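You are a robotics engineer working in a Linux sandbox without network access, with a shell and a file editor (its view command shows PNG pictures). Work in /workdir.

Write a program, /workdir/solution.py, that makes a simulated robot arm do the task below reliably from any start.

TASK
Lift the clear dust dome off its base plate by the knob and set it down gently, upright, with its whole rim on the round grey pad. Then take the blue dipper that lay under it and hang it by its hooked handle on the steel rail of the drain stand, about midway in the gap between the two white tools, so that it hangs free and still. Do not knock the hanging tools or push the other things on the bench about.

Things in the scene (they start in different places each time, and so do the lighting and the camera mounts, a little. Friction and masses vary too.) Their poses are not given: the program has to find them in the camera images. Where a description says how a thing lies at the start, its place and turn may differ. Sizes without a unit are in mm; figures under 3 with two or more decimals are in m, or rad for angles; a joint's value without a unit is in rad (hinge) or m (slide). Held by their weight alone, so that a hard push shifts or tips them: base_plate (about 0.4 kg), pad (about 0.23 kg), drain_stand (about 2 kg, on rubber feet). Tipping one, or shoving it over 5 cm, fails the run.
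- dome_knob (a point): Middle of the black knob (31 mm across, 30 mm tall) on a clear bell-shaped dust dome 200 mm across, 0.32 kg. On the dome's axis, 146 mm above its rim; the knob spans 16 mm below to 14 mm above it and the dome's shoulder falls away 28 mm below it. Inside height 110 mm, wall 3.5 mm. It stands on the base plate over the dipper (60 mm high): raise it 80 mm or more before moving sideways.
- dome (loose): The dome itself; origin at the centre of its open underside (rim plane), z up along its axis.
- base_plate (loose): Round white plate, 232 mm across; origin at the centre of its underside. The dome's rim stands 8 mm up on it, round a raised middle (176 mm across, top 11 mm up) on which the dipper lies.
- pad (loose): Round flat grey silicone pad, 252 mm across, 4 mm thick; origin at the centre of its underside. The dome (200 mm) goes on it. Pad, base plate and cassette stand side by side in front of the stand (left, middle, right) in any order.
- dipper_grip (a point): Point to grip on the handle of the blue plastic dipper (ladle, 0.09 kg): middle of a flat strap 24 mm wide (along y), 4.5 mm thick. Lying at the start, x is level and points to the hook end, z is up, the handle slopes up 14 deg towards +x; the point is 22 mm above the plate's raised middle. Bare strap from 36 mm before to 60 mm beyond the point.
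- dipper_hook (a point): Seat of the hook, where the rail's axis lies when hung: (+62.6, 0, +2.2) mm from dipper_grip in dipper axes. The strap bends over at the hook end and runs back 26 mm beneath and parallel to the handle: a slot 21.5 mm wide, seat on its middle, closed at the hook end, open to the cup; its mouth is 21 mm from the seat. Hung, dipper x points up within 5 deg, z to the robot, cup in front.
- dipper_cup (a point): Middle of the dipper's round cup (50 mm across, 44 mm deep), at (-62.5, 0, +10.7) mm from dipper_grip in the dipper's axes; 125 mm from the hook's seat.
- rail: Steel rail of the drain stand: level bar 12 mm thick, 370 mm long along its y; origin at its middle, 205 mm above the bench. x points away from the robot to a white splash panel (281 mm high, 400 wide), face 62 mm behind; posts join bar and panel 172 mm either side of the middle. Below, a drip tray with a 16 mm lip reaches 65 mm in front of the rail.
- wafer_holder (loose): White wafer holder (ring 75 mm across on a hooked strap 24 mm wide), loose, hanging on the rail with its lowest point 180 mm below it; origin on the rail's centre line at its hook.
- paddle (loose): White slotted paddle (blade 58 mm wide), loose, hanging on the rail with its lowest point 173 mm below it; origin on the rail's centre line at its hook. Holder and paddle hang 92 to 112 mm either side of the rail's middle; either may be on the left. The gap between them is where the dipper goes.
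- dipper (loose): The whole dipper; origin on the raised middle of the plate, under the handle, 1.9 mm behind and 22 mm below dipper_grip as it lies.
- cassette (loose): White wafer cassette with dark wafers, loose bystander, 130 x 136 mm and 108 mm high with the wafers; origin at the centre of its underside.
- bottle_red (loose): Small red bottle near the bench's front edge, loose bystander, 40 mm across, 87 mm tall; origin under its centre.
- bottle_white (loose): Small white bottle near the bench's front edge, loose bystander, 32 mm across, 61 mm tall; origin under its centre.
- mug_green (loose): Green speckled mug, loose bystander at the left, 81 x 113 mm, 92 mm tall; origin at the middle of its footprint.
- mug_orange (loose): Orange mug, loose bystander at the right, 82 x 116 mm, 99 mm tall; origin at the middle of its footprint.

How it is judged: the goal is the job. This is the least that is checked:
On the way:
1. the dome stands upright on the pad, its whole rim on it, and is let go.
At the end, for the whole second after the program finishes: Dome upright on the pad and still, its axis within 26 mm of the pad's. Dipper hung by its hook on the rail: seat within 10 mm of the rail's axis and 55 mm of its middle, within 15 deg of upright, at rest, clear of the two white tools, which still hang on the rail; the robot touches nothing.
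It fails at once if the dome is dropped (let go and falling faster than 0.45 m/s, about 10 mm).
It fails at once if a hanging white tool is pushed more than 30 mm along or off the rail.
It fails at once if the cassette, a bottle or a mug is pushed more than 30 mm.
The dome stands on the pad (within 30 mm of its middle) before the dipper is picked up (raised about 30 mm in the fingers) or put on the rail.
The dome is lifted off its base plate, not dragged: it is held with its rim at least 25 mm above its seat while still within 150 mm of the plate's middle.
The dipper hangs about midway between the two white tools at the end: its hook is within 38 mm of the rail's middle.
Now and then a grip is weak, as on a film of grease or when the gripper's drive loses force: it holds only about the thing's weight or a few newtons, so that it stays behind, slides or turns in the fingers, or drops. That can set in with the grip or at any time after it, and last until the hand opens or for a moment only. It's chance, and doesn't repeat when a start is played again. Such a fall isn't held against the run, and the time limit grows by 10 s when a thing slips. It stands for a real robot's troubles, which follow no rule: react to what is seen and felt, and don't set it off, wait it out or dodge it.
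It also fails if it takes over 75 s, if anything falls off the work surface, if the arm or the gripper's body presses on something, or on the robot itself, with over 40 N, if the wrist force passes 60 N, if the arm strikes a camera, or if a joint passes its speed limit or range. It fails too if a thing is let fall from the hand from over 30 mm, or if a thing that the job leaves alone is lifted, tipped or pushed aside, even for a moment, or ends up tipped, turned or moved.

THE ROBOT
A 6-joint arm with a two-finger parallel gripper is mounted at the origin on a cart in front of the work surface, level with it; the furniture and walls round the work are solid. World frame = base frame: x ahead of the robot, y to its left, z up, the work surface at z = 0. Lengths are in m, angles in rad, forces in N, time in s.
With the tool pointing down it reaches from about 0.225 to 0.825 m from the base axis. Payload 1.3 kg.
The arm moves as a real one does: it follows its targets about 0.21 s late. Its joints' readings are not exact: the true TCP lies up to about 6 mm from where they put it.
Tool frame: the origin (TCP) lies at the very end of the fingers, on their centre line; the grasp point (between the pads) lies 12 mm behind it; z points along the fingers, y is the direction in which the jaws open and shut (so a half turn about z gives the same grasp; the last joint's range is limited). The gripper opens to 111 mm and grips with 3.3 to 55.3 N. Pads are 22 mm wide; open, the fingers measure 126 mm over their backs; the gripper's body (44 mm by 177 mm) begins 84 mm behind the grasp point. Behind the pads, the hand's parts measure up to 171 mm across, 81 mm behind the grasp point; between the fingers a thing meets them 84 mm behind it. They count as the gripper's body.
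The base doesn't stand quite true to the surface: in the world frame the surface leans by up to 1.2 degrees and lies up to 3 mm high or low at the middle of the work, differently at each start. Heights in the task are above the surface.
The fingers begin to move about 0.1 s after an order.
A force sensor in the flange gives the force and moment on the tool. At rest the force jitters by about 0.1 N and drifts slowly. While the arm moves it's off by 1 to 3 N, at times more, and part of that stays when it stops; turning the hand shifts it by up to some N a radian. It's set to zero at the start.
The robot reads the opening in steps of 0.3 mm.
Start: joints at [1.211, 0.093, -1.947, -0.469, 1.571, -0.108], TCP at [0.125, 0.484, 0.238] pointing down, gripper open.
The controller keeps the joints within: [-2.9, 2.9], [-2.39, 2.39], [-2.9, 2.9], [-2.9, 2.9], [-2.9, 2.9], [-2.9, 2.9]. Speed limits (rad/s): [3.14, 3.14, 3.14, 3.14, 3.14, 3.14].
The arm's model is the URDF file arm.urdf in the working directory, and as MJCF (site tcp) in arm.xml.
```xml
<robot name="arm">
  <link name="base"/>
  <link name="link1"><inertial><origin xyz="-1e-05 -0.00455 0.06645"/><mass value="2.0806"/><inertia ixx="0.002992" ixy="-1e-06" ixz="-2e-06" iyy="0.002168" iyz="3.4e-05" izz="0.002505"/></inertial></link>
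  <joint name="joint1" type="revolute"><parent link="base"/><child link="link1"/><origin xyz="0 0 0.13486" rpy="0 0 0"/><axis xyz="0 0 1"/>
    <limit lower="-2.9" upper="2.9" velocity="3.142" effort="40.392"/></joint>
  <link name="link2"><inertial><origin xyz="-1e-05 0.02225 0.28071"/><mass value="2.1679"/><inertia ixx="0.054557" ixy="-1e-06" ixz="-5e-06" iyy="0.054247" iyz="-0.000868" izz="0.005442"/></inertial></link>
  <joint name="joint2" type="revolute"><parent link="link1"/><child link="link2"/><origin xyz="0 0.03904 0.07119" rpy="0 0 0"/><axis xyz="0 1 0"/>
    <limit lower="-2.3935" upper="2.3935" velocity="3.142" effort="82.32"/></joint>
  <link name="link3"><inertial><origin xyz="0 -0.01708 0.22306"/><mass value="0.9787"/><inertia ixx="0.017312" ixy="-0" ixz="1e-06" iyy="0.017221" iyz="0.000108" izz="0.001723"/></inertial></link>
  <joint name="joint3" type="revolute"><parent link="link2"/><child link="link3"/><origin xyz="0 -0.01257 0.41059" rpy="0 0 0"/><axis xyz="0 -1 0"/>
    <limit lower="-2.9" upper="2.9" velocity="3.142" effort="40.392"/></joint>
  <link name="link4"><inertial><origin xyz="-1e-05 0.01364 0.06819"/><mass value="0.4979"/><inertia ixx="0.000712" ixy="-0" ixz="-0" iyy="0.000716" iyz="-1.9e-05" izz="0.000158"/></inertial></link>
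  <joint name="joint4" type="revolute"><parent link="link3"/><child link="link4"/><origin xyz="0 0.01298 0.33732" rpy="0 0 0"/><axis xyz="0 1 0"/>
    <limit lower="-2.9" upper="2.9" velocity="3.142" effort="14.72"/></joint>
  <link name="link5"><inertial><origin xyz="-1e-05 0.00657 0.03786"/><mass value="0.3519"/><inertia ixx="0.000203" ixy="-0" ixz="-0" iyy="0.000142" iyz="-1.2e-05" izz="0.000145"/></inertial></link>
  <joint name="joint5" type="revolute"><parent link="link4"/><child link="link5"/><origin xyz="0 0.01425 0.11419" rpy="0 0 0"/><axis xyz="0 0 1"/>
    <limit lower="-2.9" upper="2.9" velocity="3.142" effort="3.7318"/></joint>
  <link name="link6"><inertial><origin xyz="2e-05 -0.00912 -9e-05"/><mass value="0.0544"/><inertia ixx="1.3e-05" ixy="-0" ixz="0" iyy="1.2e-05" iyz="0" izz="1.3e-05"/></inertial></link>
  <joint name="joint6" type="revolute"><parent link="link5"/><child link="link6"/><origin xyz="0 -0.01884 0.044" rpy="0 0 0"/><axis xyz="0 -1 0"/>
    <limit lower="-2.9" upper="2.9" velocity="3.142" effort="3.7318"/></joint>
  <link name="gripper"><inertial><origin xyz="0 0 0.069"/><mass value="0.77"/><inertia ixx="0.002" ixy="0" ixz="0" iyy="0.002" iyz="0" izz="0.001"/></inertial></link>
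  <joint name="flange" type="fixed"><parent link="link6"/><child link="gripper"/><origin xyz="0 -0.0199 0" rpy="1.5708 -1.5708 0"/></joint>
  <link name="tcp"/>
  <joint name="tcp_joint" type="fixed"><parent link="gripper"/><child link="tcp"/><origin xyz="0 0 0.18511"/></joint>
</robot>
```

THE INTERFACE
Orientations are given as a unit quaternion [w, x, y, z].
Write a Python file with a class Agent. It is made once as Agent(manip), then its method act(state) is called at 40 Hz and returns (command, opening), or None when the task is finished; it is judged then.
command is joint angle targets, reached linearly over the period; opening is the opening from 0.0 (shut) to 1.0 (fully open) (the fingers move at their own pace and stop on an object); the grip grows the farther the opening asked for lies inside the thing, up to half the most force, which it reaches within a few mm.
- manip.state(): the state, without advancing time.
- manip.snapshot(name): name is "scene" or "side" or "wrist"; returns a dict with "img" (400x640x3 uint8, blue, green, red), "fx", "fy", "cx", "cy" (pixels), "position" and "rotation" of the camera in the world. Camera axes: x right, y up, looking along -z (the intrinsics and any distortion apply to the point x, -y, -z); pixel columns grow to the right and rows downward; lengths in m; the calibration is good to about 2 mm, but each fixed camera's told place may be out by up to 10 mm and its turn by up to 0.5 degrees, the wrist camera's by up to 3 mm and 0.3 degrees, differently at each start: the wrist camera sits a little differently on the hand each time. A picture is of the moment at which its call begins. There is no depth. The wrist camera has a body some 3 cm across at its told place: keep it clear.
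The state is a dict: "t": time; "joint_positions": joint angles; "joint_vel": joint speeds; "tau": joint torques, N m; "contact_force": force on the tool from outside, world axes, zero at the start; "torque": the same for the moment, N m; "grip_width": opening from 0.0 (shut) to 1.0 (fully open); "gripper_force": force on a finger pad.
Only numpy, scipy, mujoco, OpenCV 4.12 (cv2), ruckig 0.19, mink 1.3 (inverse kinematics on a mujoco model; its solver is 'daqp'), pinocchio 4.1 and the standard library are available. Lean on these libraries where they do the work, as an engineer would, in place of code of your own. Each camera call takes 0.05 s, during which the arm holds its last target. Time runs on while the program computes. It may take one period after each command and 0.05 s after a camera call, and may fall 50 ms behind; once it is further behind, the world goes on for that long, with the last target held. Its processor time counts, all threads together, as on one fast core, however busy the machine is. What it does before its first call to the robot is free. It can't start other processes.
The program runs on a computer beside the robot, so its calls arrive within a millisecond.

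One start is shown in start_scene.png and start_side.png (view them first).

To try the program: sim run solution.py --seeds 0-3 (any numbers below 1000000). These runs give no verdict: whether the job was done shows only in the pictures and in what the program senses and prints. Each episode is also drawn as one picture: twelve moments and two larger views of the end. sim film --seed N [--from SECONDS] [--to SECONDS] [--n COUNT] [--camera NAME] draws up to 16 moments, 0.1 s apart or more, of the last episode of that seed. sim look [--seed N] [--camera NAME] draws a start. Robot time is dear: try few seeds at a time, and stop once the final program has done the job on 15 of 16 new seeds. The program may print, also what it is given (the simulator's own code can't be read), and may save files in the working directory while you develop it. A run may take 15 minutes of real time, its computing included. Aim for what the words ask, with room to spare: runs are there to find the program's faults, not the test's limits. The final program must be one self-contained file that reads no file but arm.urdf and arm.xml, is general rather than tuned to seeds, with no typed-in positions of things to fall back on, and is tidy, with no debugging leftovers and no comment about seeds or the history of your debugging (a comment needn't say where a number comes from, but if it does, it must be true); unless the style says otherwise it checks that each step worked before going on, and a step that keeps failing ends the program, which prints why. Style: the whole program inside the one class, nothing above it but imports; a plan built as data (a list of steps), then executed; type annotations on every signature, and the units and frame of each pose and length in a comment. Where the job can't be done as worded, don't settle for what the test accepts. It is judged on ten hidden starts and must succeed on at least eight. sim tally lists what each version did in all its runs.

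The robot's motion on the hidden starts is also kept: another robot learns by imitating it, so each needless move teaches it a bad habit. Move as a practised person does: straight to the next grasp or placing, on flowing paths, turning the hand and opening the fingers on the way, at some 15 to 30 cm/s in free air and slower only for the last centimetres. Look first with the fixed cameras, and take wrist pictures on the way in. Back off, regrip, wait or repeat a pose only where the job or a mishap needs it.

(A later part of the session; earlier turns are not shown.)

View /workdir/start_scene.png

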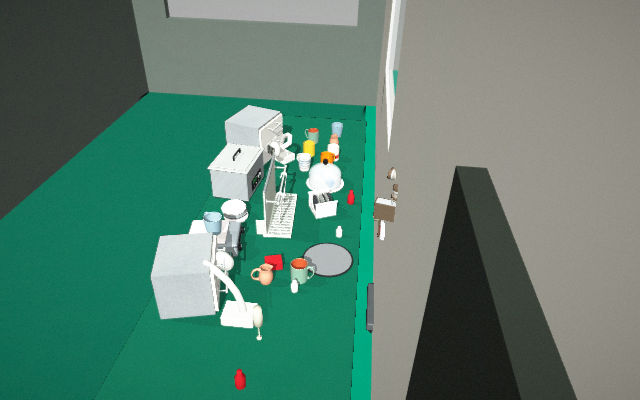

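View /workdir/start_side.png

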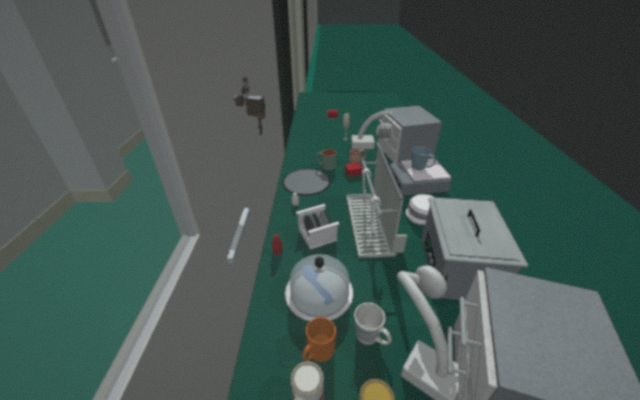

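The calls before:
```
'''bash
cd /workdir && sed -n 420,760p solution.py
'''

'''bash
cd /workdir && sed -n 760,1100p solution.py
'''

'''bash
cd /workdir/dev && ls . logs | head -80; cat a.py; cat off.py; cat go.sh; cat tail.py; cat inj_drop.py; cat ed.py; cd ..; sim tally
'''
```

```text
        yield from self.close_on("cup", self.CUP_DEPTH)
        yield from self.travel(lambda: above(0.03)() + back, 0.1, 0.015)

        heading, left = np.arctan2(self.plate[1], self.plate[0]), roll - undone
        laid = self.frame([*self.plate, heading, 0, 0]) @ self.frame([-0.045, 0, 0.048, 0, self.STRAP_SLOPE * max(np.cos(left), 0), left])
        place = self.pose(laid @ in_cup)

        def holding() -> bool:
            return self.check_grip("dipper", self.CUP_DEPTH)

        yield from self.rise(place[2] + 0.17, 0.04, guard=holding)
        yield from self.travel(lambda: place + [0, 0, 0.17, 0, 0, 0], self.FAST, 0.03, guard=holding)
        yield from self.travel(lambda: place + [0, 0, 0.015, 0, 0, 0], 0.2, 0.005, guard=holding)
        yield from self.travel(lambda: place - [0, 0, 0.004, 0, 0, 0], 0.03, 0.0, guard=self.touch_guard(4.0))
        self.halt(at_hand=True)
        yield from self.let_go()

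    # ---- Grasping geometry ----

    def knob_on_pad(self) -> tuple[float, float]:
        """The z (m) of the knob with the dome on the pad, and the doubt in it (m) from the bench's slope."""
        return (self.plate[2] + self.PAD_HEIGHT + self.KNOB_HEIGHT,
                0.005 + self.BENCH_SLOPE * np.linalg.norm(self.pad[:2] - self.plate[:2]))

    def strap_grasp(self, tilt: float) -> np.ndarray:
        """Hand pose at dipper_grip with a tilt (rad), the camera over the hook."""
        return np.r_[self.pose(self.dipper)[:4], tilt, 0]

    def is_upright(self) -> bool:
        return self.dipper[2, 2] > 0.96

    def has_room(self, pose: np.ndarray) -> bool:
        """Whether the hand can turn to a pose and come down to it past the dome and the stand."""
        # In m, in the hand frame: the camera, the wrist, the fingers, the edges of the gripper's body.
        hull = [(0.085, -0.019, 0.14), (0, 0, 0.21), (0, 0, 0.26), (0, 0.04, 0), (0, -0.04, 0)]
        hull += [(x, y, z) for x in (-0.022, 0.022) for y in (-0.088, 0, 0.088) for z in (0.084, 0.17)]
        points = self.frame(pose) @ np.c_[hull, np.ones(len(hull))].T
        ahead, along, over_rail, _ = np.linalg.inv(self.rail) @ points
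        off_axis, over_knob = np.hypot(*(points[:2].T - self.knob[:2]).T), points[2] - self.knob[2]
        at_stand = (ahead > -0.033) & (np.abs(along) < 0.22) & (over_rail < np.where(ahead > 0.03, 0.11, 0.04))
        at_dome = (off_axis < 0.115) & (over_knob < np.where(off_axis < 0.05, 0.04, -0.02))
        return abs(pose[3] - np.arctan2(pose[1], pose[0])) < 2.6 and not (at_stand | at_dome).any()

    # ---- Hooking geometry ----

    def hook_pose(self, point: tuple[float, float, float]) -> np.ndarray:
        """Hand pose that puts a point of the handle frame (m) on the middle of the rail."""
        tilt = min(self.hang_tilt + self.held_tilt(), self.PLUMB)
        return self.pose(self.hooked(point, tilt) @ np.linalg.inv(self.held))

    def hooked(self, point: tuple[float, float, float], tilt: float) -> np.ndarray:
        """The dipper's frame at a tilt (rad), with a point of the handle frame (m) on the middle of the rail."""
        return self.rail @ self.tilted(tilt + self.STRAP_SLOPE) @ self.shift(-np.array(point)) @ self.tilted(-self.STRAP_SLOPE)

    def plumb_pose(self) -> np.ndarray:
        """Hand pose, turned as on seating the hook, with the gripped spot swung plumb round the rail."""
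        plumb = self.hooked(self.SEAT, self.PLUMB) @ np.linalg.inv(self.held)
        return np.r_[plumb[:3, 3], self.hook_pose(self.SEAT)[3:]]

    def rail_in_handle(self) -> np.ndarray:
        """The middle of the rail (m) in the handle frame of the held dipper."""
        return (np.linalg.inv(self.hand() @ self.held @ self.tilted(self.STRAP_SLOPE)) @ self.rail)[:3, 3]

    def can_hook(self) -> bool:
        """Whether the dipper is so held that the rail can pass the fingers into the slot."""
        x, _, z, _ = self.held @ self.tilted(self.STRAP_SLOPE) @ [*self.MOUTH, 1]  # m, in the hand frame
        room = np.hypot(max(x - self.PAD_HALF, 0), max(-z - self.TIP, 0)) - self.RAIL_RADIUS
        return room > 0.002 and 0.1 < self.held_tilt() < 1.05

    def check_hookable(self) -> bool:
        """A guard that fails once the dipper is lost or can no longer be hooked."""
        self.check_grip("dipper", self.STRAP_WIDTH)
        if not self.can_hook():
            raise self.Mishap("the dipper has shifted too far in the fingers")
        return False

    def held_tilt(self) -> float:
        """The dipper's tilt (rad) in the hand frame, which may pass a right angle."""
        return float(np.arctan2(self.held[2, 0], self.held[0, 0]))

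    def choose_hang_tilt(self) -> None:
        """Picks the greatest tilt of the hand that keeps the low-slung joint 4 clear of the dome's knob."""
        joints = self.joints
        along = np.linspace(0, 1, 12)[:, None]
        for tilt in np.radians(np.arange(46, 29, -2)):
            self.hang_tilt = tilt
            gaps = []
            for pose in (self.hook_pose(self.SEAT), self.plumb_pose()):
                joints = self.solve(pose, joints, rounds=5)
                elbow, low, wrist = (self.arm.data.body(f"link{n}").xpos for n in (3, 4, 5))
                half_axle = 0.05 * self.arm.data.joint("joint4").xaxis
                spine = np.vstack([low + (end - low) * along for end in (elbow, wrist, low + half_axle, low - half_axle)])
                gaps.append(np.linalg.norm(spine - self.knob, axis=1).min())
            if min(gaps) > 0.063:  # m: the links' radius, the knob's and a margin
                return

    # ---- Motion ----

    def now(self) -> float:
        return self.manip.state()["t"]

    @staticmethod
    def frame(pose: Any) -> np.ndarray:
        matrix = np.eye(4)
        matrix[:3, :3] = Rotation.from_euler("ZYX", [pose[3], -pose[4], pose[5]]).as_matrix()
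        matrix[:3, 3] = pose[:3]
        return matrix

    def shift(self, offset: Any) -> np.ndarray:
        return self.frame([*offset, 0, 0, 0])

    def tilted(self, tilt: float) -> np.ndarray:
        return self.frame([0, 0, 0, 0, tilt, 0])

    @staticmethod
    def pose(frame: np.ndarray) -> np.ndarray:
        return np.r_[frame[:3, 3], Rotation.from_matrix(frame[:3, :3]).as_euler("ZYX") * [1, -1, 1]]

    def hand_at(self, joints: np.ndarray) -> np.ndarray:
        self.arm.update(joints)
        return self.arm.get_transform_frame_to_world("tcp", "site").as_matrix() @ np.linalg.inv(self.hand_to_tcp)

    def hand(self) -> np.ndarray:
        """The hand's frame by the joint readings."""
        return self.hand_at(self.state["joint_positions"])

    def solve(self, pose: np.ndarray, joints: np.ndarray, rounds: int = 2) -> np.ndarray:
        """Joint angles near the given ones that put the hand at a pose."""
        self.arm.update(joints)
        self.tcp_task.set_target(mink.SE3.from_matrix(self.frame(pose) @ self.hand_to_tcp))
        for _ in range(rounds):
            self.arm.integrate_inplace(mink.solve_ik(self.arm, [self.tcp_task], 1.0, "daqp", 1e-6), 1.0)
        return self.arm.q.copy()

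    def stroke(self, goal: np.ndarray, speed: float) -> None:
        """Starts a jerk-limited straight stroke to a hand pose, on top of those still under way."""
        change = goal - self.goal
        length, angle = np.linalg.norm(change[:3]) + 1e-6, np.linalg.norm(change[3:]) + 1e-6
        limits = ruckig.InputParameter(1)
        limits.target_position = [1.0]
        limits.max_velocity = [min(speed / length, self.TURN_RATE / angle)]
        limits.max_acceleration = [min(0.7 / length, 3.0 / angle)]
        limits.max_jerk = [min(4.0 / length, 16.0 / angle, 1200.0)]
        profile = ruckig.Trajectory(1)
        ruckig.Ruckig(1).calculate(limits, profile)
        start = self.now()
        self.strokes = [s for s in self.strokes if s[0] + s[1].duration > start] + [(start, profile, change)]
        self.goal = goal.copy()

    def remaining(self, time: float) -> np.ndarray:
        """The pose change that the strokes have yet to make at a time."""
        return sum((change * (1 - profile.at_time(min(time - start, profile.duration))[0][0])
                    for start, profile, change in self.strokes), np.zeros(6))

    def halt(self, at_hand: bool = False) -> None:
        """Stops at the present target, or back where the lagging hand is."""
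        self.goal = self.pose(self.hand()) if at_hand else self.goal - self.remaining(self.now())
        self.strokes = []

    def travel(self, aim: Callable[[], np.ndarray], speed: float, blend: float,
               watch: Callable[[View], Generator] | None = None,
               guard: Callable[[], bool] = lambda: False) -> Generator:
        """Heads for the hand pose aim() at a speed (m/s), re-aiming after each picture given to watch.

        Returns False a distance blend (m) short of it, so that the next stroke rounds the
        corner, or on the hand's arrival if blend is zero; returns True as soon as guard does.
        """
        self.stroke(aim(), speed)
        while True:
            left = self.remaining(self.now())
            if blend == 0 and not left.any():
                left = self.goal - self.pose(self.hand())
                if self.now() > self.strokes[-1][0] + self.strokes[-1][1].duration + 0.35:
                    return False
            if np.linalg.norm(left * [1, 1, 1, 0.15, 0.15, 0.15]) <= max(blend, 0.0012):
                return False
            if guard():
                return True
            distance = np.linalg.norm(left[:3])
            if watch and distance > 0.006 and self.now() >= self.pictured_at + (0.25 if distance < 0.2 else 0.5):
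                yield from watch((yield from self.picture()))
                self.stroke(aim(), speed / 2)
            yield

    def rise(self, z: float, blend: float, watch: Callable[[View], Generator] | None = None,
             guard: Callable[[], bool] = lambda: False) -> Generator:
        """Travels straight up to z (m), if the hand is below it."""
        top = np.r_[self.goal[:2], max(self.goal[2], z), self.goal[3:]]
        yield from self.travel(lambda: top, self.FAST, blend, watch, guard)

    def pause(self, seconds: float) -> Generator:
        end = self.now() + seconds
        while self.now() < end:
            yield

    def touch_guard(self, limit: float) -> Callable[[], bool]:
        """A guard that is true once the wrist force departs by limit (N) from its present level."""
        level = np.median(self.forces, axis=0)
        return lambda: min(np.linalg.norm(self.forces[-n] - level) for n in (1, 2)) > limit

    def bump_guard(self, limit: float) -> Callable[[], bool]:
        """A guard that fails on such a touch."""
        touched = self.touch_guard(limit)

        def guard() -> bool:
            if touched():
                self.halt(at_hand=True)
                raise self.Mishap("the hand met something on its way")
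            return False

        return guard

    def close_on(self, what: str, width: float) -> Generator:
        """Shuts the fingers and checks that they press on something of a width (m)."""
        self.opening = 0.0
        deadline = self.now() + 1.0
        while self.state["gripper_force"] < self.FIRM and self.now() < deadline:
            yield
        if self.state["gripper_force"] < self.FIRM or abs(self.state["grip_width"] * self.STROKE - width) > 0.004:
            raise self.Mishap(f"no firm grip on the {what}")

    def check_grip(self, what: str, width: float) -> bool:
        """A guard that fails once the fingers have closed in on a thing of a width (m)."""
        if self.state["grip_width"] * self.STROKE < width - 0.006:
            raise self.Mishap(f"the {what} slipped from the fingers")
        return False

    def has_dipper(self) -> bool:
        """Whether the fingers are shut on the strap."""
        return self.opening < self.OPEN and abs(self.state["grip_width"] * self.STROKE - self.STRAP_WIDTH) < 0.006

    def ease_grip(self) -> Generator:
        """Slackens the grip on the strap to a few newtons, so that the dipper can be turned in it."""
        self.opening = self.STRAP_WIDTH - 0.00022
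        start = self.now()
        while self.state["gripper_force"] > 11.0:
            if self.now() > start + 0.4:
                self.opening += 0.00002
            yield

    def let_go(self) -> Generator:
        """Opens the fingers and waits until they are clear of what they held."""
        if self.opening < self.OPEN:
            clear = self.state["grip_width"] * self.STROKE + 0.005  # m
            self.opening = max(self.OPEN, clear + 0.02)
            deadline = self.now() + 1.0
            while self.state["grip_width"] * self.STROKE < clear:
                if self.now() > deadline:
                    raise self.Mishap("the fingers do not open")
                yield

    # ---- Pictures ----

    def snapshot(self, name: str) -> View:
        state = self.manip.state()
        shot = self.manip.snapshot(name)
        hand, ahead = (self.hand_at(state["joint_positions"] + dt * state["joint_vel"]) for dt in (0.0, self.PERIOD))
        camera = np.eye(4)
        camera[:3, :3] = Rotation.from_quat(shot["rotation"], scalar_first=True).as_matrix() * [1, -1, -1]
        camera[:3, 3] = shot["position"]
        lens = np.array([[shot["fx"], 0, shot["cx"]], [0, shot["fy"], shot["cy"]], [0, 0, 1]])
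        return self.View(shot["img"], lens, camera, hand, np.linalg.norm((ahead - hand)[:2, 3]) / self.PERIOD)

    def picture(self) -> Generator:
        """Returns a wrist view; the target first runs ahead, so that the arm glides through the call."""
        self.lead = self.PERIOD
        yield
        self.pictured_at = self.now()
        return self.snapshot("wrist")

    def ensure_seen(self, thing: str, watch: Callable[[View], Generator]) -> Generator:
        """Goes on at once if a thing was measured just now, else takes pictures until it is."""
        deadline = self.now() + 1.2
        while self.now() - self.seen[thing] > 0.6:
            if self.now() > deadline:
                raise self.Mishap(f"cannot see the {thing}")
            yield from watch((yield from self.picture()))

    @staticmethod
    def project(view: View, points: np.ndarray) -> np.ndarray:
        rays = (points - view.camera[:3, 3]) @ view.camera[:3, :3] @ view.lens.T
        return rays[..., :2] / np.maximum(rays[..., 2:], 1e-3)

    @staticmethod
    def rectify(view: View, image: np.ndarray, centre: np.ndarray, down: Any, right: Any,
                half: tuple[int, int]) -> np.ndarray:
        """Resamples an image on a plane grid: steps down and right (m), half cells either side of centre.

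        Cells outside the picture are NaN.
        """
        corner = centre - half[0] * np.array(down) - half[1] * np.array(right) - view.camera[:3, 3]
        homography = view.lens @ view.camera[:3, :3].T @ np.c_[right, down, corner]
        return cv2.warpPerspective(image, homography, (2 * half[1] + 1, 2 * half[0] + 1),
                                   flags=cv2.INTER_LINEAR | cv2.WARP_INVERSE_MAP, borderValue=[np.nan] * 4)

    @staticmethod
    def bench_green(image: np.ndarray) -> np.ndarray:
        """1 where the green bench shows, lit or shaded, 0 elsewhere."""
        blue, green, red = cv2.split(image.astype(np.float32))
        return np.clip((green - np.maximum(red, 3 * blue - 2 * green)) / (green + 8) * 3 - 0.2, 0, 1)

    # ---- Finding things from afar ----

    CELL = 0.004  # m, of the top-view maps
    REACH_MIDDLE, REACH_CELLS = (0.5, 0.0), (100, 170)  # m; cells along x and y either side

    def top_view(self, view: View, image: np.ndarray, centre: np.ndarray, half: tuple[int, int]) -> np.ndarray:
        return self.rectify(view, image, centre, [self.CELL, 0, 0], [0, self.CELL, 0], half)

    def green_slopes(self, view: View, centre: np.ndarray, half: tuple[int, int]) -> list[np.ndarray]:
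        """Slopes along x and y of bench_green in a top view; 1 across a clean border."""
        green = cv2.GaussianBlur(self.bench_green(self.top_view(view, view.image.astype(np.float32), centre, half)), (7, 7), 1.2)
        return [3.4 * np.nan_to_num(slope) for slope in np.gradient(green)]

    def outline_votes(self, slopes: list[np.ndarray], points: np.ndarray, normals: np.ndarray) -> np.ndarray:
        """For each cell as an outline's origin, the share of its points (m) with bench just outside."""
        cells = np.round(points / self.CELL).astype(int)
        reach = np.abs(cells).max(axis=0)
        votes = 0
        for slope, weights in zip(slopes, normals.T):
            kernel = np.zeros(2 * reach + 1, np.float32)
            np.add.at(kernel, tuple((cells + reach).T), weights / len(points))
            votes = votes + cv2.filter2D(slope, -1, kernel, borderType=cv2.BORDER_CONSTANT)
        return votes

    def pad_outline(self) -> tuple[np.ndarray, np.ndarray]:
        angles = np.linspace(0, 2 * np.pi, 120, endpoint=False)
        normals = np.c_[np.cos(angles), np.sin(angles)]
        return self.PAD_RADIUS * normals, normals

    def agree(self, maps: list[np.ndarray], centre: np.ndarray) -> tuple[np.ndarray, float]:
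        """The place (m) that both fixed cameras' maps favour, allowing for their errors, and its score."""
        slack = 5  # cells
        total = sum(cv2.dilate(votes, np.ones((2 * slack + 1,) * 2)) for votes in maps) / len(maps)
        best = np.array(np.unravel_index(total.argmax(), total.shape))
        low = np.maximum(best - slack, 0)
        windows = [votes[low[0]:best[0] + slack + 1, low[1]:best[1] + slack + 1] for votes in maps]
        peaks = [low + np.unravel_index(window.argmax(), window.shape) for window in windows]
        trust = np.array([max(window.max(), 1e-3) for window in windows]) * [1, 2]  # the side camera is nearer
        cell = np.average(peaks, axis=0, weights=trust) - np.array(total.shape) // 2
        return centre + np.r_[cell * self.CELL, 0], float(total.max())
```

```text
        return centre + np.r_[cell * self.CELL, 0], float(total.max())

    def find_knob(self, views: list[View]) -> np.ndarray:
        """A small black spot at the knob's height, over a plate-sized patch that is not bench."""
        centre = np.r_[self.REACH_MIDDLE, self.SEAT_HEIGHT + self.KNOB_HEIGHT]
        maps = []
        for view in views:
            light = cv2.GaussianBlur(view.image.max(axis=2).astype(np.float32), (3, 3), 0.7)
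            light = np.nan_to_num(self.top_view(view, light, centre, self.REACH_CELLS))
            around = cv2.morphologyEx(light, cv2.MORPH_CLOSE, cv2.getStructuringElement(cv2.MORPH_ELLIPSE, (13, 13)))
            spot = cv2.GaussianBlur((around - light) / (around + 10), (0, 0), 1.5)
            floor = self.top_view(view, view.image.astype(np.float32), centre * [1, 1, 0], self.REACH_CELLS)
            covered = 1 - cv2.blur(np.nan_to_num(self.bench_green(floor), nan=1), (41, 41))
            maps.append(spot * covered ** 2)
        knob, score = self.agree(maps, centre)
        if score < 0.25:
            raise self.Mishap("cannot find the dome's knob")
        return knob

    def find_pad(self, views: list[View]) -> np.ndarray:
        centre = np.r_[self.REACH_MIDDLE, self.PAD_HEIGHT]
        plate_cell = np.round((self.plate - centre)[:2] / self.CELL).astype(int) + self.REACH_CELLS
        maps = [self.outline_votes(self.green_slopes(view, centre, self.REACH_CELLS), *self.pad_outline()) for view in views]
        for votes in maps:
            cv2.circle(votes, plate_cell[::-1].tolist(), round(0.2 / self.CELL), 0, -1)
        pad, score = self.agree(maps, centre)
        if score < 0.25:
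            raise self.Mishap("cannot find the pad")
        return pad

    def find_stand(self, views: list[View]) -> np.ndarray:
        """The rail's frame, from the front and the two ends of the drip tray."""
        centre = np.r_[self.REACH_MIDDLE, self.TRAY_HEIGHT]
        slopes = [self.green_slopes(view, centre, self.REACH_CELLS) for view in views]
        front = [(-self.TRAY_FRONT, y, -1, 0) for y in np.linspace(-self.TRAY_HALF, self.TRAY_HALF, 60)]
        ends = [(x, side * self.TRAY_HALF, 0, side) for x in np.linspace(-self.TRAY_FRONT, 0.02, 16) for side in (-1, 1)]
        outline = np.array(front + ends)

        def match(yaw: float) -> tuple[float, float, np.ndarray]:
            turn = self.frame([0, 0, 0, yaw, 0, 0])[:2, :2].T
            place, score = self.agree([self.outline_votes(s, outline[:, :2] @ turn, outline[:, 2:] @ turn) for s in slopes], centre)
            return score, yaw, place

        score, yaw, place = max((match(yaw) for yaw in np.radians(np.arange(-12, 13, 2))), key=lambda found: found[0])
        if score < 0.3:
            raise self.Mishap("cannot find the drain stand")
        return self.frame([*place[:2], self.RAIL_HEIGHT, yaw, 0, 0])

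    # ---- Measuring things from the wrist ----

    @staticmethod
    def lathe(rings: list[tuple[float, float]]) -> np.ndarray:
        """Corner points of a round body about z, from (z, radius) pairs in m."""
        angles = np.linspace(0, 2 * np.pi, 20, endpoint=False)
        return np.array([(r * np.cos(a), r * np.sin(a), z) for z, r in rings for a in angles])

    def model_dipper(self) -> list[np.ndarray]:
        """The dipper as convex parts: their corner points in m, in the dipper's frame."""
        # In mm, in the handle frame: the strap's centre line (x, z) and its bevelled section (y, z).
        bends = np.array([(-75.4, 0), (60, 0), (71.5, -11), (71.5, -15), (60.5, -26), (47.5, -26), (41.4, -30.3)])
        section = [(sy * y, sz * z) for y, z in ((10.6, 2.25), (11.8, 1.0)) for sy in (-1, 1) for sz in (-1, 1)]
        parts = []
        for start, end in zip(bends, bends[1:]):
            run, rise = (end - start) / np.linalg.norm(end - start)
            parts.append(np.array([(x - h * rise, y, z + h * run) for x, z in (start, end) for y, h in section]) / 1000)
        cup = self.lathe([(-0.0386, 0.025), (-0.072, 0.0246), (-0.0783, 0.0223)])
        parts.append(cup[:, ::-1] + [0, 0, self.CUP[2]])
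        return [part @ self.tilted(self.STRAP_SLOPE)[:3, :3].T for part in parts]

    @staticmethod
    def border(level: np.ndarray, contour: np.ndarray, count: int) -> tuple[np.ndarray, np.ndarray]:
        """About count points of a contour moved onto the zero of level (pixels), and their inward normals."""
        points = contour[::max(1, len(contour) // count), 0]
        x, y = points[((points > 3) & (points < np.array(level.shape[::-1]) - 4)).all(axis=1)].T
        slope = np.c_[level[y, x + 1] - level[y, x - 1], level[y + 1, x] - level[y - 1, x]] / 2
        steep = np.linalg.norm(slope, axis=1, keepdims=True) + 1e-6
        return np.c_[x, y] - slope / steep * np.clip(level[y, x, None] / steep, -1.5, 1.5), slope / steep

    @staticmethod
    def dipper_blue(image: np.ndarray) -> np.ndarray:
        """1 where the dipper's blue shows, 0 elsewhere."""
        blue, green, red = cv2.split(image.astype(np.float32))
        return ((blue - green > np.maximum(11, 0.2 * blue)) & (red < 0.7 * blue)).astype(np.uint8)

    def blue_patch(self, view: View) -> tuple[float, np.ndarray]:
        """The area (m^2) and middle (m) of the biggest blue patch on the bench in front of the stand's panel."""
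        centre = np.r_[self.REACH_MIDDLE, self.plate[2] + 0.025]
        blue = self.top_view(view, self.dipper_blue(view.image).astype(np.float32), centre, self.REACH_CELLS) > 0.5
        _, _, boxes, middles = cv2.connectedComponentsWithStats(blue.astype(np.uint8))
        patches = [(box[cv2.CC_STAT_AREA] * self.CELL ** 2, centre + np.r_[(middle[::-1] - self.REACH_CELLS) * self.CELL, 0])
                   for box, middle in zip(boxes[1:], middles[1:])]
        return max((patch for patch in patches if patch[1][0] < self.rail[0, 3] + 0.06),
                   key=lambda patch: patch[0], default=(0.0, centre))

    def blue_border(self, view: View) -> np.ndarray:
        """Points (pixels) on the dipper's silhouette, except where the fingers hide it."""
        image = cv2.GaussianBlur(view.image.astype(np.float32), (5, 5), 0.8)
        blue, green, red = cv2.split(image)
        sure, tint, box = self.dipper_blue(image), blue - green, np.ones((5, 5))
        level = tint - 0.5 * cv2.dilate(tint, box)
        mask = ((level > 0) & cv2.dilate(sure, box)) | cv2.erode(sure, box)
        contours = [c for c in cv2.findContours(mask, cv2.RETR_EXTERNAL, cv2.CHAIN_APPROX_NONE)[0] if len(c) > 60]
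        if not contours:
            return np.zeros((0, 2))
        points, inward = self.border(level, np.vstack(contours), 110)
        x, y = np.round(points - 2.5 * inward).astype(int).T
        tips = self.project(view, (view.hand @ [self.PAD_HALF + 0.003, 0, -self.TIP, 1])[:3])[1]  # image row
        finger = (y > tips) & (red[y, x] > 0.85 * green[y, x]) & (green[y, x] < 140)
        return points[~finger]

    def fit(self, view: View, shape: list[np.ndarray], points: np.ndarray, guess: np.ndarray,
            spread: list[float]) -> tuple[np.ndarray, float]:
        """Fits convex parts to silhouette points; returns their frame and the share of points that fit.

        spread is how far (m, rad) the leading entries of the pose may stray from guess, in its own frame.
        """
        corners, splits = np.vstack(shape), np.cumsum([len(part) for part in shape])[:-1]

        def moved(strays: np.ndarray) -> np.ndarray:
            return guess @ self.frame(np.r_[strays * spread, np.zeros(6 - len(spread))])

        def misfit(strays: np.ndarray) -> np.ndarray:
            frame = moved(strays)
            outside = np.inf
            for part in np.split(self.project(view, corners @ frame[:3, :3].T + frame[:3, 3]), splits):
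                hull = part[cv2.convexHull(part.astype(np.float32), returnPoints=False)[:, 0]] @ [1, 1j]
                sides = np.append(hull[1:], hull[0]) - hull
                outward = -1j * sides / (np.abs(sides) + 1e-9)
                reach = points @ [outward.real, outward.imag] - (hull * outward.conj()).real
                outside = np.minimum(outside, reach.max(axis=1))
            return np.r_[outside, strays]

        strays = np.zeros(len(spread))
        for scale in (6.0, 0.7):  # pixels
            result = least_squares(misfit, strays, loss="soft_l1", f_scale=scale, max_nfev=7, ftol=0.01)
            strays = result.x
        return moved(strays), float(np.mean(np.abs(result.fun[:len(points)]) < 1.5))

    def watch_knob(self, view: View) -> Generator:
        """Measures the knob: the round dark spot of its size nearest to where it is expected."""
        light = cv2.GaussianBlur(view.image.max(axis=2), (5, 5), 0.8)
        black = np.percentile(light[::4, ::4], 0.3)
        spots = []
        for limit in black + np.array([18, 36, 60, 90]):
            for contour in cv2.findContours((light < limit).astype(np.uint8), cv2.RETR_LIST, cv2.CHAIN_APPROX_NONE)[0]:
                area = -cv2.contourArea(contour, oriented=True)  # negative for holes
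                if area > 300:
                    (x, y), radius = cv2.minEnclosingCircle(cv2.convexHull(contour))
                    ray = view.camera[:3, :3] @ np.linalg.solve(view.lens, [x, y, 1])
                    place = view.camera[:3, 3] + ray * view.lens[0, 0] * 0.0163 * np.sqrt(np.pi * np.linalg.norm(ray) / area)
                    distance = np.linalg.norm(place - self.knob)
                    if area > 0.6 * np.pi * radius ** 2 and distance < 0.12:
                        spots.append((round(distance / 0.04), limit, place, contour))
        box = np.ones((7, 7))
        level = (cv2.dilate(light, box) / 2 + cv2.erode(light, box) / 2) - light
        for _, _, place, contour in sorted(spots, key=lambda spot: spot[:2])[:2]:
            points = self.border(level, contour, 50)[0]
            if len(points) > 40:
                frame, share = self.fit(view, self.knob_shape, points, self.shift(place), [0.02] * 3)
                if share > 0.8:
                    # Blur spoils the distance told by size, but not the bearing.
                    z = self.knob[2] + (frame[2, 3] - self.knob[2]) / (1 + (view.sweep / 0.08) ** 2)
                    eye = view.camera[:3, 3]
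                    self.knob = eye + (frame[:3, 3] - eye) * (z - eye[2]) / (frame[2, 3] - eye[2])
                    self.seen["knob"] = self.now()
                    break
        yield

    def watch_pad(self, view: View) -> None:
        """Adds a picture's evidence for the pad's rim to that of the earlier ones."""
        search, rim = 12, 36  # cells
        votes = self.outline_votes(self.green_slopes(view, self.pad_guess, (search + rim,) * 2), *self.pad_outline())
        self.pad_votes = self.pad_votes + votes[rim:-rim, rim:-rim]
        if self.pad_votes.max() > 0.6:
            peak = np.maximum(self.pad_votes - 0.85 * self.pad_votes.max(), 0)
            cell = (np.indices(peak.shape) * peak).sum(axis=(1, 2)) / peak.sum() - search
            self.pad = self.pad_guess + np.r_[cell * self.CELL, 0]

    def watch_dome(self, view: View) -> Generator:
        """Measures the knob and the pad, and sees through the dome which way the dipper lies."""
        before = self.seen["knob"]
        yield from self.watch_knob(view)
        self.watch_pad(view)
        if self.seen["knob"] > before and not self.dome_moved:
            self.plate = self.knob - [0, 0, self.KNOB_HEIGHT + self.SEAT_HEIGHT]
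            self.watch_heading(view)

    def watch_carry(self, view: View) -> Generator:
        """Measures the pad, the dipper's heading, and where along the fingers the held knob's top is."""
        self.watch_pad(view)
        self.watch_heading(view)
        step, reach = 0.0005, 100  # m, cells along the hand's z
        strip = self.rectify(view, view.image.max(axis=2).astype(np.float32), view.hand[:3, 3],
                             step * view.hand[:3, 2], 0.001 * view.hand[:3, 1], (reach, 2)).mean(axis=1)
        rise = np.nan_to_num(np.log(strip[4:] / (strip[:-4] + 10) + 0.01)) * (np.arange(len(strip) - 4) > reach - 20)
        if rise.max() > 0.5:
            self.knob_depths.append((rise.argmax() - reach) * step)
        yield

    def watch_heading(self, view: View) -> None:
        """Adds up, for each heading of the dipper on the plate, how blue its axis is and how wide its cup end."""
        # In m, in the dipper's frame: points along its axis, then either side of the cup, then of the hook.
        body = [(x, 0, max(x / 4, 0)) for x in np.linspace(-0.07, 0.07, 12)]
        body += [(end * x, y, 0.011) for end in (-1, 1) for x in (0.05, 0.06, 0.07) for y in (-0.018, 0.018)]
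        grip = self.plate + [0, 0, self.LYING_HEIGHT]
        turns = Rotation.from_euler("z", self.HEADINGS[:, None]).as_matrix()
        pixels = self.project(view, np.einsum("hij,pj->hpi", turns, body) + grip).astype(np.float32)
        blue, green, _ = cv2.split(cv2.remap(view.image, pixels, None, cv2.INTER_LINEAR).astype(np.float32))
        visible = blue > 0.3 * np.median(blue)  # not behind the knob or a finger, nor outside the picture
        if visible.mean() > 0.7:
            tint = np.clip(blue - green - np.median((blue - green)[visible]) - 6, -6, 12) * visible
            cup, hook = tint[:, 12:].reshape(-1, 2, 3, 2).min(axis=3).sum(axis=2).T
            self.heading_votes = self.heading_votes + tint[:, :12].sum(axis=1) + 2 * (cup - hook)
        self.dipper = self.frame([*grip, self.HEADINGS[self.heading_votes.argmax()], 0, 0])

    def watch_dipper(self, view: View) -> Generator:
        """Measures the lying dipper."""
        ends = self.project(view, np.array([(-0.08, 0, 0.02, 1), (0.05, 0, 0.012, 1)]) @ self.dipper[:3].T)
        if ((ends > 10) & (ends < np.array(view.image.shape[1::-1]) - 10)).all():
            points = self.blue_border(view)
            yield
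            if len(points) > 50:
                if self.is_upright():
                    guess, spread = self.frame([*self.pose(self.dipper)[:4], 0, 0]), [0.02, 0.02, 0.005, 0.3, 0.01, 0.01]
                else:
                    guess, spread = self.dipper, [0.01] * 3 + [0.05] * 3
                frame, share = self.fit(view, self.dipper_shape, points, guess, spread)
                if share > 0.75:
                    self.dipper, self.seen["dipper"] = frame, self.now()

    def watch_fallen(self, view: View) -> Generator:
        """Measures a dipper that lies either way round along its blue patch, on any of its sides."""
        points = self.blue_border(view)
        if len(points) < 50:
            raise self.Mishap("cannot see the fallen dipper")
        eye, z = view.camera[:3, 3], self.plate[2] + 0.03  # m, z about the cup's axis
        rays = np.c_[points, np.ones(len(points))] @ np.linalg.inv(view.lens).T @ view.camera[:3, :3].T
        outline = (eye + rays * (z - eye[2]) / rays[:, 2:])[:, :2]
        middle, (width, length), angle = cv2.minAreaRect(outline.astype(np.float32))
        axis = np.radians(angle + 90 * (length > width))
        fits = []
        for yaw in (axis, axis + np.pi):
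            for roll, slope in ((0, self.STRAP_SLOPE), (np.pi / 2, -0.1), (-np.pi / 2, -0.1), (np.pi, -0.3)):
                handle = self.frame([*middle, z, yaw, slope, roll]) @ self.shift([0.003, 0, -0.012])
                fits.append(self.fit(view, self.dipper_shape, points, handle @ self.tilted(-self.STRAP_SLOPE), [0.015] * 3 + [0.3] * 3))
                yield
        frame, share = max(fits, key=lambda found: found[1])
        if share < 0.8:
            raise self.Mishap("cannot make out how the dipper has fallen")
        self.dipper, self.seen["dipper"] = frame, self.now()

    def fit_held(self, view: View, guesses: list[np.ndarray]) -> Generator:
        """Measures how the dipper sits in the fingers, trying frames (in the hand frame) until one fits."""
        points = self.blue_border(view)
        for guess in guesses if len(points) > 30 else ():
            yield
            frame, share = self.fit(view, self.dipper_shape, points, view.hand @ guess, [0.01, 0.004, 0.01, 0.02, 0.3, 0.02])
            held = np.linalg.inv(view.hand) @ frame
            off_strap = np.linalg.inv(held @ self.tilted(self.STRAP_SLOPE))[1:3, 3]  # m, of the grasp point
            if share > 0.8 and np.linalg.norm(off_strap) < 0.018:
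                self.held = held
                return
        raise self.Mishap("the dipper is not where it was in the fingers")

    def watch_held(self, view: View) -> Generator:
        yield from self.fit_held(view, [self.held, self.tilted(0.35) @ self.held])

    def search_held(self) -> Generator:
        """Measures a dipper that may have swung and slid any distance in the fingers."""
        anywhere = [self.tilted(tilt + self.STRAP_SLOPE) @ self.shift([-slide, self.held[1, 3], 0]) @ self.tilted(-self.STRAP_SLOPE)
                    for slide in (0.0, 0.025, 0.05) for tilt in np.arange(0.1, 2.6, 0.35)]
        yield from self.fit_held((yield from self.picture()), [self.held] + anywhere)

    def tray_edge(self, view: View, image: np.ndarray, near: list[float], outward: list[float],
                  half_length: float) -> np.ndarray | None:
        """The point (m) on a straight edge of the tray; near (m) and outward are in the rail's frame."""
        step, reach = 0.001, 40  # m, cells
        centre, out = np.r_[(self.rail @ [*near, 0, 1])[:2], self.TRAY_HEIGHT], self.rail[:3, :2] @ outward
        along = np.cross(out, [0, 0, half_length / 12])
        green = self.bench_green(self.rectify(view, image, centre, along, step * out, (12, reach)))
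        rise = np.nan_to_num(green[:, 6:] - green[:, :-6]).mean(axis=0)
        if rise.max() < 0.5:
            return None
        cells = np.arange(len(rise))
        weights = np.maximum(rise - 0.25, 0) * (np.abs(cells - rise.argmax()) < 8)
        return centre + step * out * (np.average(cells, weights=weights) + 3 - reach)

    def watch_tray(self, view: View) -> None:
        """Measures the rail's middle, height and turn by the edges of the tray under it."""
        image, eye = view.image.astype(np.float32), view.camera[:3, 3]
        if abs((eye - self.rail[:3, 3]) @ self.rail[:3, 1]) > self.TRAY_HALF:
            return
        edges = [self.tray_edge(view, image, [-self.TRAY_FRONT, side * 0.15], [-1, 0], 0.035) for side in (1, -1)]
        edges += [self.tray_edge(view, image, [-0.03, side * self.TRAY_HALF], [0, side], 0.02) for side in (1, -1)]
        if any(edge is None for edge in edges):
            return
        along = (edges[0] - edges[1]) / np.linalg.norm(edges[0] - edges[1])
        ahead = np.cross(along, [0, 0, 1])
        scale = 2 * self.TRAY_HALF / ((edges[2] - edges[3]) @ along)
        front, _, left, right = eye + scale * (np.array(edges) - eye)
        middle = front + along * (((left + right) / 2 - front) @ along) + ahead * self.TRAY_FRONT
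        middle[2] += self.RAIL_HEIGHT - self.TRAY_HEIGHT
        if self.seen["rail"] > 0:
            middle += ahead * ((self.rail[:3, 3] - middle) @ ahead)
        if abs(middle[2] - self.RAIL_HEIGHT) < 0.018:
            self.rail, self.seen["tray"] = self.frame([*middle, np.arctan2(ahead[1], ahead[0]), 0, 0]), self.now()

    def watch_rail(self, view: View) -> None:
        """Measures how far ahead the rail is: two borders a diameter apart, of steel bluer than its ground."""
        step, reach, radius = self.RAIL_RADIUS / 20, 60, 20  # m, cells, cells
        eye, (ahead, along, _, middle) = view.camera[:3, 3], self.rail[:3].T
        across = np.cross(along, middle - eye)
        across /= np.linalg.norm(across)
        strip = np.log(8 + self.rectify(view, view.image.astype(np.float32), middle, 0.002 * along, step * across, (32, reach)))
        bare = strip[(strip[..., 0] - strip[..., 1]).max(axis=1) < 0.25]  # in the picture, not behind the dipper
        if len(bare) < 24:
            return
        shade, tint = np.median(bare[..., 1], axis=0), np.mean(bare[..., 0] - bare[..., 1], axis=0)
        jump, bluer = np.minimum(np.abs(shade[4:] - shade[:-4]), 0.25), tint[4:] - tint[:-4]
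        score = np.sqrt(np.maximum(jump + 5 * bluer, 0)[:-2 * radius] * np.maximum(jump - 5 * bluer, 0)[2 * radius:])
        if score.max() > 0.12:
            ray = middle + across * step * (score.argmax() + 2 + radius - reach) - eye
            axis = eye + ray * (middle[2] - eye[2]) / ray[2]
            self.rail[:3, 3] += ahead * ((axis - middle) @ ahead)
            self.seen["rail"] = self.now()

    def watch_hook(self, view: View) -> Generator:
        self.watch_tray(view)
        if self.seen["tray"] > 0:
            self.watch_rail(view)
        yield from self.watch_held(view)

    def hanging_tilt(self, view: View) -> Generator:
        """Returns the tilt (rad) of the dipper if it is seen hanging by its hook near the rail's middle."""
        points = self.blue_border(view)
        yield
        if len(points) < 40:
            return None
        guess = self.hooked(self.SEAT, self.PLUMB)
        frame, share = self.fit(view, self.dipper_shape, points, guess, [0.005, 0.02, 0.02, 0.05, 0.3, 0.05])
        x, y, z, _ = np.linalg.inv(self.rail) @ frame @ self.tilted(self.STRAP_SLOPE) @ [*self.SEAT, 1]  # m, rail's frame
```

```text
.:
a.py
core.py
d0
d1
d2
ed.py
fit2.py
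fitm.py
go.sh
inj.py
inj_drop.py
lib.py
logged.py
logs
m.npy
mock.py
o.png
o2.png
o3.png
off.py
p10.png
p8.png
p9.png
probe0.py
probe1.py
probe2.py
rep.py
show.py
sum.py
t_fixed.py
t_held.py
t_rail.py
t_wrist.py
tail.py

logs:
083549_83589.pkl
084019_14211.pkl
084019_42041.pkl
084019_56094.pkl
084019_93940.pkl
084639_26858.pkl
084639_64387.pkl
084639_88444.pkl
084639_98744.pkl
084808_41520.pkl
084808_53818.pkl
084808_58679.pkl
084808_77144.pkl
090103_77144.pkl
090103_77144.pkl.1
090550_77144.pkl
090550_77144.pkl.1
090958_26858.pkl
091142_64387.pkl
091252_66354.pkl
091252_66354.pkl.1
091524_26858.pkl
091634_64387.pkl
from off import *
import glob
d=load(glob.glob('dev/logs/090958*.pkl')[0]); a,view=mk()
for i in (38,39,41,45):
    a.held=d['pics'][37]['est']['held']; v=view(d['pics'][i])
    def pic():
        yield
        return v
    a.picture=pic; n=0
    try:
        for _ in a.search_held(): n+=1
        print(i,n,np.degrees(a.held_tilt()),np.linalg.inv(a.held@a.tilted(a.STRAP_SLOPE))[:3,3])
    except Exception as x: print(i,repr(x))
import sys,os,time
from lib import *
os.chdir('/workdir'); sys.path.insert(0,'/workdir'); sys.dont_write_bytecode=True
from solution import Agent
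class Fake:
    def state(s): return dict(t=s.c.get('t',0),joint_positions=s.c.get('q',np.zeros(6)),joint_vel=s.c.get('qd',np.zeros(6)))
    def snapshot(s,n): return s.c
def mk():
    f=Fake(); a=Agent(f)
    def view(c): f.c=c; return a.snapshot('x')
    return a,view
def run(g):
    if g is not None:
        for _ in g: pass
#!/bin/bash
cd /workdir; cat solution.py dev/tail.py $2 > dev/logged.py; sim run dev/logged.py --seeds $1

import pickle as _p, os as _os, time as _time
_Base=Agent
class _Tap:
    def __init__(s,m,a): s.m,s.a=m,a
    def state(s): return s.m.state()
    def snapshot(s,n):
        st=s.m.state(); c=s.m.snapshot(n); s.a._put('pic',dict(c,name=n,tag=s.a._step,t=st['t'],q=st['joint_positions'],qd=st['joint_vel'],w=st['grip_width'],est=s.a._est())); return c
class Agent(_Base):
    def __init__(s,m):
        super().__init__(_Tap(m,s)); s._f=None; s._step=''; s._m=m
        def wrap(st):
            def run():
                s._step=st.name; s._marks.append(f'{st.name}@{s.now():.1f}'); yield from st.run()
            return st._replace(run=run)
        s._marks=[]; s.plan=[wrap(x) for x in s.plan]
    def _est(s): return {k:np.copy(getattr(s,k)) for k in ('knob','plate','pad','pad_guess','rail','dipper','held','knob_depths','hang_tilt','goal') if hasattr(s,k)}|{'seen':dict(s.seen)}
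    def _put(s,k,v):
        if s._f is None:
            import zlib
            s._id=_time.strftime('%H%M%S')+'_%05d'%(zlib.crc32(np.array(s._m.state()['joint_positions']).tobytes())%100000)
            s._f=open(f'/workdir/dev/logs/{s._id}.pkl','wb',buffering=0); print('log',s._id)
        if s._f.tell()>50e6:
            s._n=getattr(s,'_n',0)+1; s._f=open(f'/workdir/dev/logs/{s._id}.pkl.{s._n}','wb',buffering=0)
        s._f.write(_p.dumps((k,v)))
    def act(s,st):
        t=_time.process_time(); r=super().act(st)
        s._put('log',dict(st,cmd=s.joints.copy(),open=s.opening,step=s._step,est=s._est(),cpu=_time.process_time()-t))
        if r is None: print(*s._marks)
        return r

_Logged=Agent
class Agent(_Logged):
    """Dev only: slackens the fingers once."""
    def act(s,st):
        r=super().act(st)
        if r is None: return r
        if s._step==STEP and not hasattr(s,'_t0'): s._t0=st['t']+DELAY
        if hasattr(s,'_t0') and s._t0<st['t']<s._t0+DUR and r[1]==0: return r[0],W/.111
        return r
s=open('/workdir/solution.py').read()
def between(a,b,new):
    global s
    i=s.index(a); j=s.index(b,i) if b else len(s); s=s[:i]+new+s[j:]
def rep(a,b):
    global s
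    assert s.count(a)==1,(a,s.count(a)); s=s.replace(a,b)
def save(): open('/workdir/solution.py','w').write(s)
versions 1-3: 4 runs
version 4, dev/probe2.py: 1 runs, on seeds 0; peak wrist force 7 N, highest fall 1 mm, largest shift of a thing to be left alone 0 mm
version 5, dev/probe0.py: 16 runs, on seeds 2-17; peak wrist force 2 N, highest fall 0 mm, largest shift of a thing to be left alone 0 mm
version 6, dev/logged.py: 1 runs, on seeds 5; peak wrist force 8 N, highest fall 0 mm, largest shift of a thing to be left alone 2 mm
version 7, dev/logged.py: 4 runs, on seeds 8-11; peak wrist force 13 N, highest fall 0 mm, largest shift of a thing to be left alone 2 mm
version 8, dev/logged.py: 8 runs, on seeds 1-4,12-15; peak wrist force 14 N, highest fall 0 mm, largest shift of a thing to be left alone 2 mm
version 9, dev/logged.py: 1 runs, on seeds 15; peak wrist force 6 N, highest fall 116 mm, largest shift of a thing to be left alone 1 mm
version 10, dev/logged.py: 1 runs, on seeds 15; peak wrist force 8 N, highest fall 107 mm, largest shift of a thing to be left alone 2 mm
version 11, dev/logged.py: 1 runs, on seeds 2; peak wrist force 43 N, highest fall 2 mm, largest shift of a thing to be left alone 21 mm
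version 12, dev/logged.py: 1 runs, on seeds 4; peak wrist force 15 N, highest fall 146 mm, largest shift of a thing to be left alone 2 mm
version 13, dev/logged.py: 1 runs, on seeds 6; peak wrist force 10 N, highest fall 36 mm, largest shift of a thing to be left alone 1 mm
version 14, dev/logged.py: 1 runs, on seeds 2; peak wrist force 8 N, highest fall 0 mm, largest shift of a thing to be left alone 0 mm
version 15, dev/logged.py: 1 runs, on seeds 4; peak wrist force 16 N, highest fall 132 mm, largest shift of a thing to be left alone 0 mm
The program as it stands hasn't run.
```

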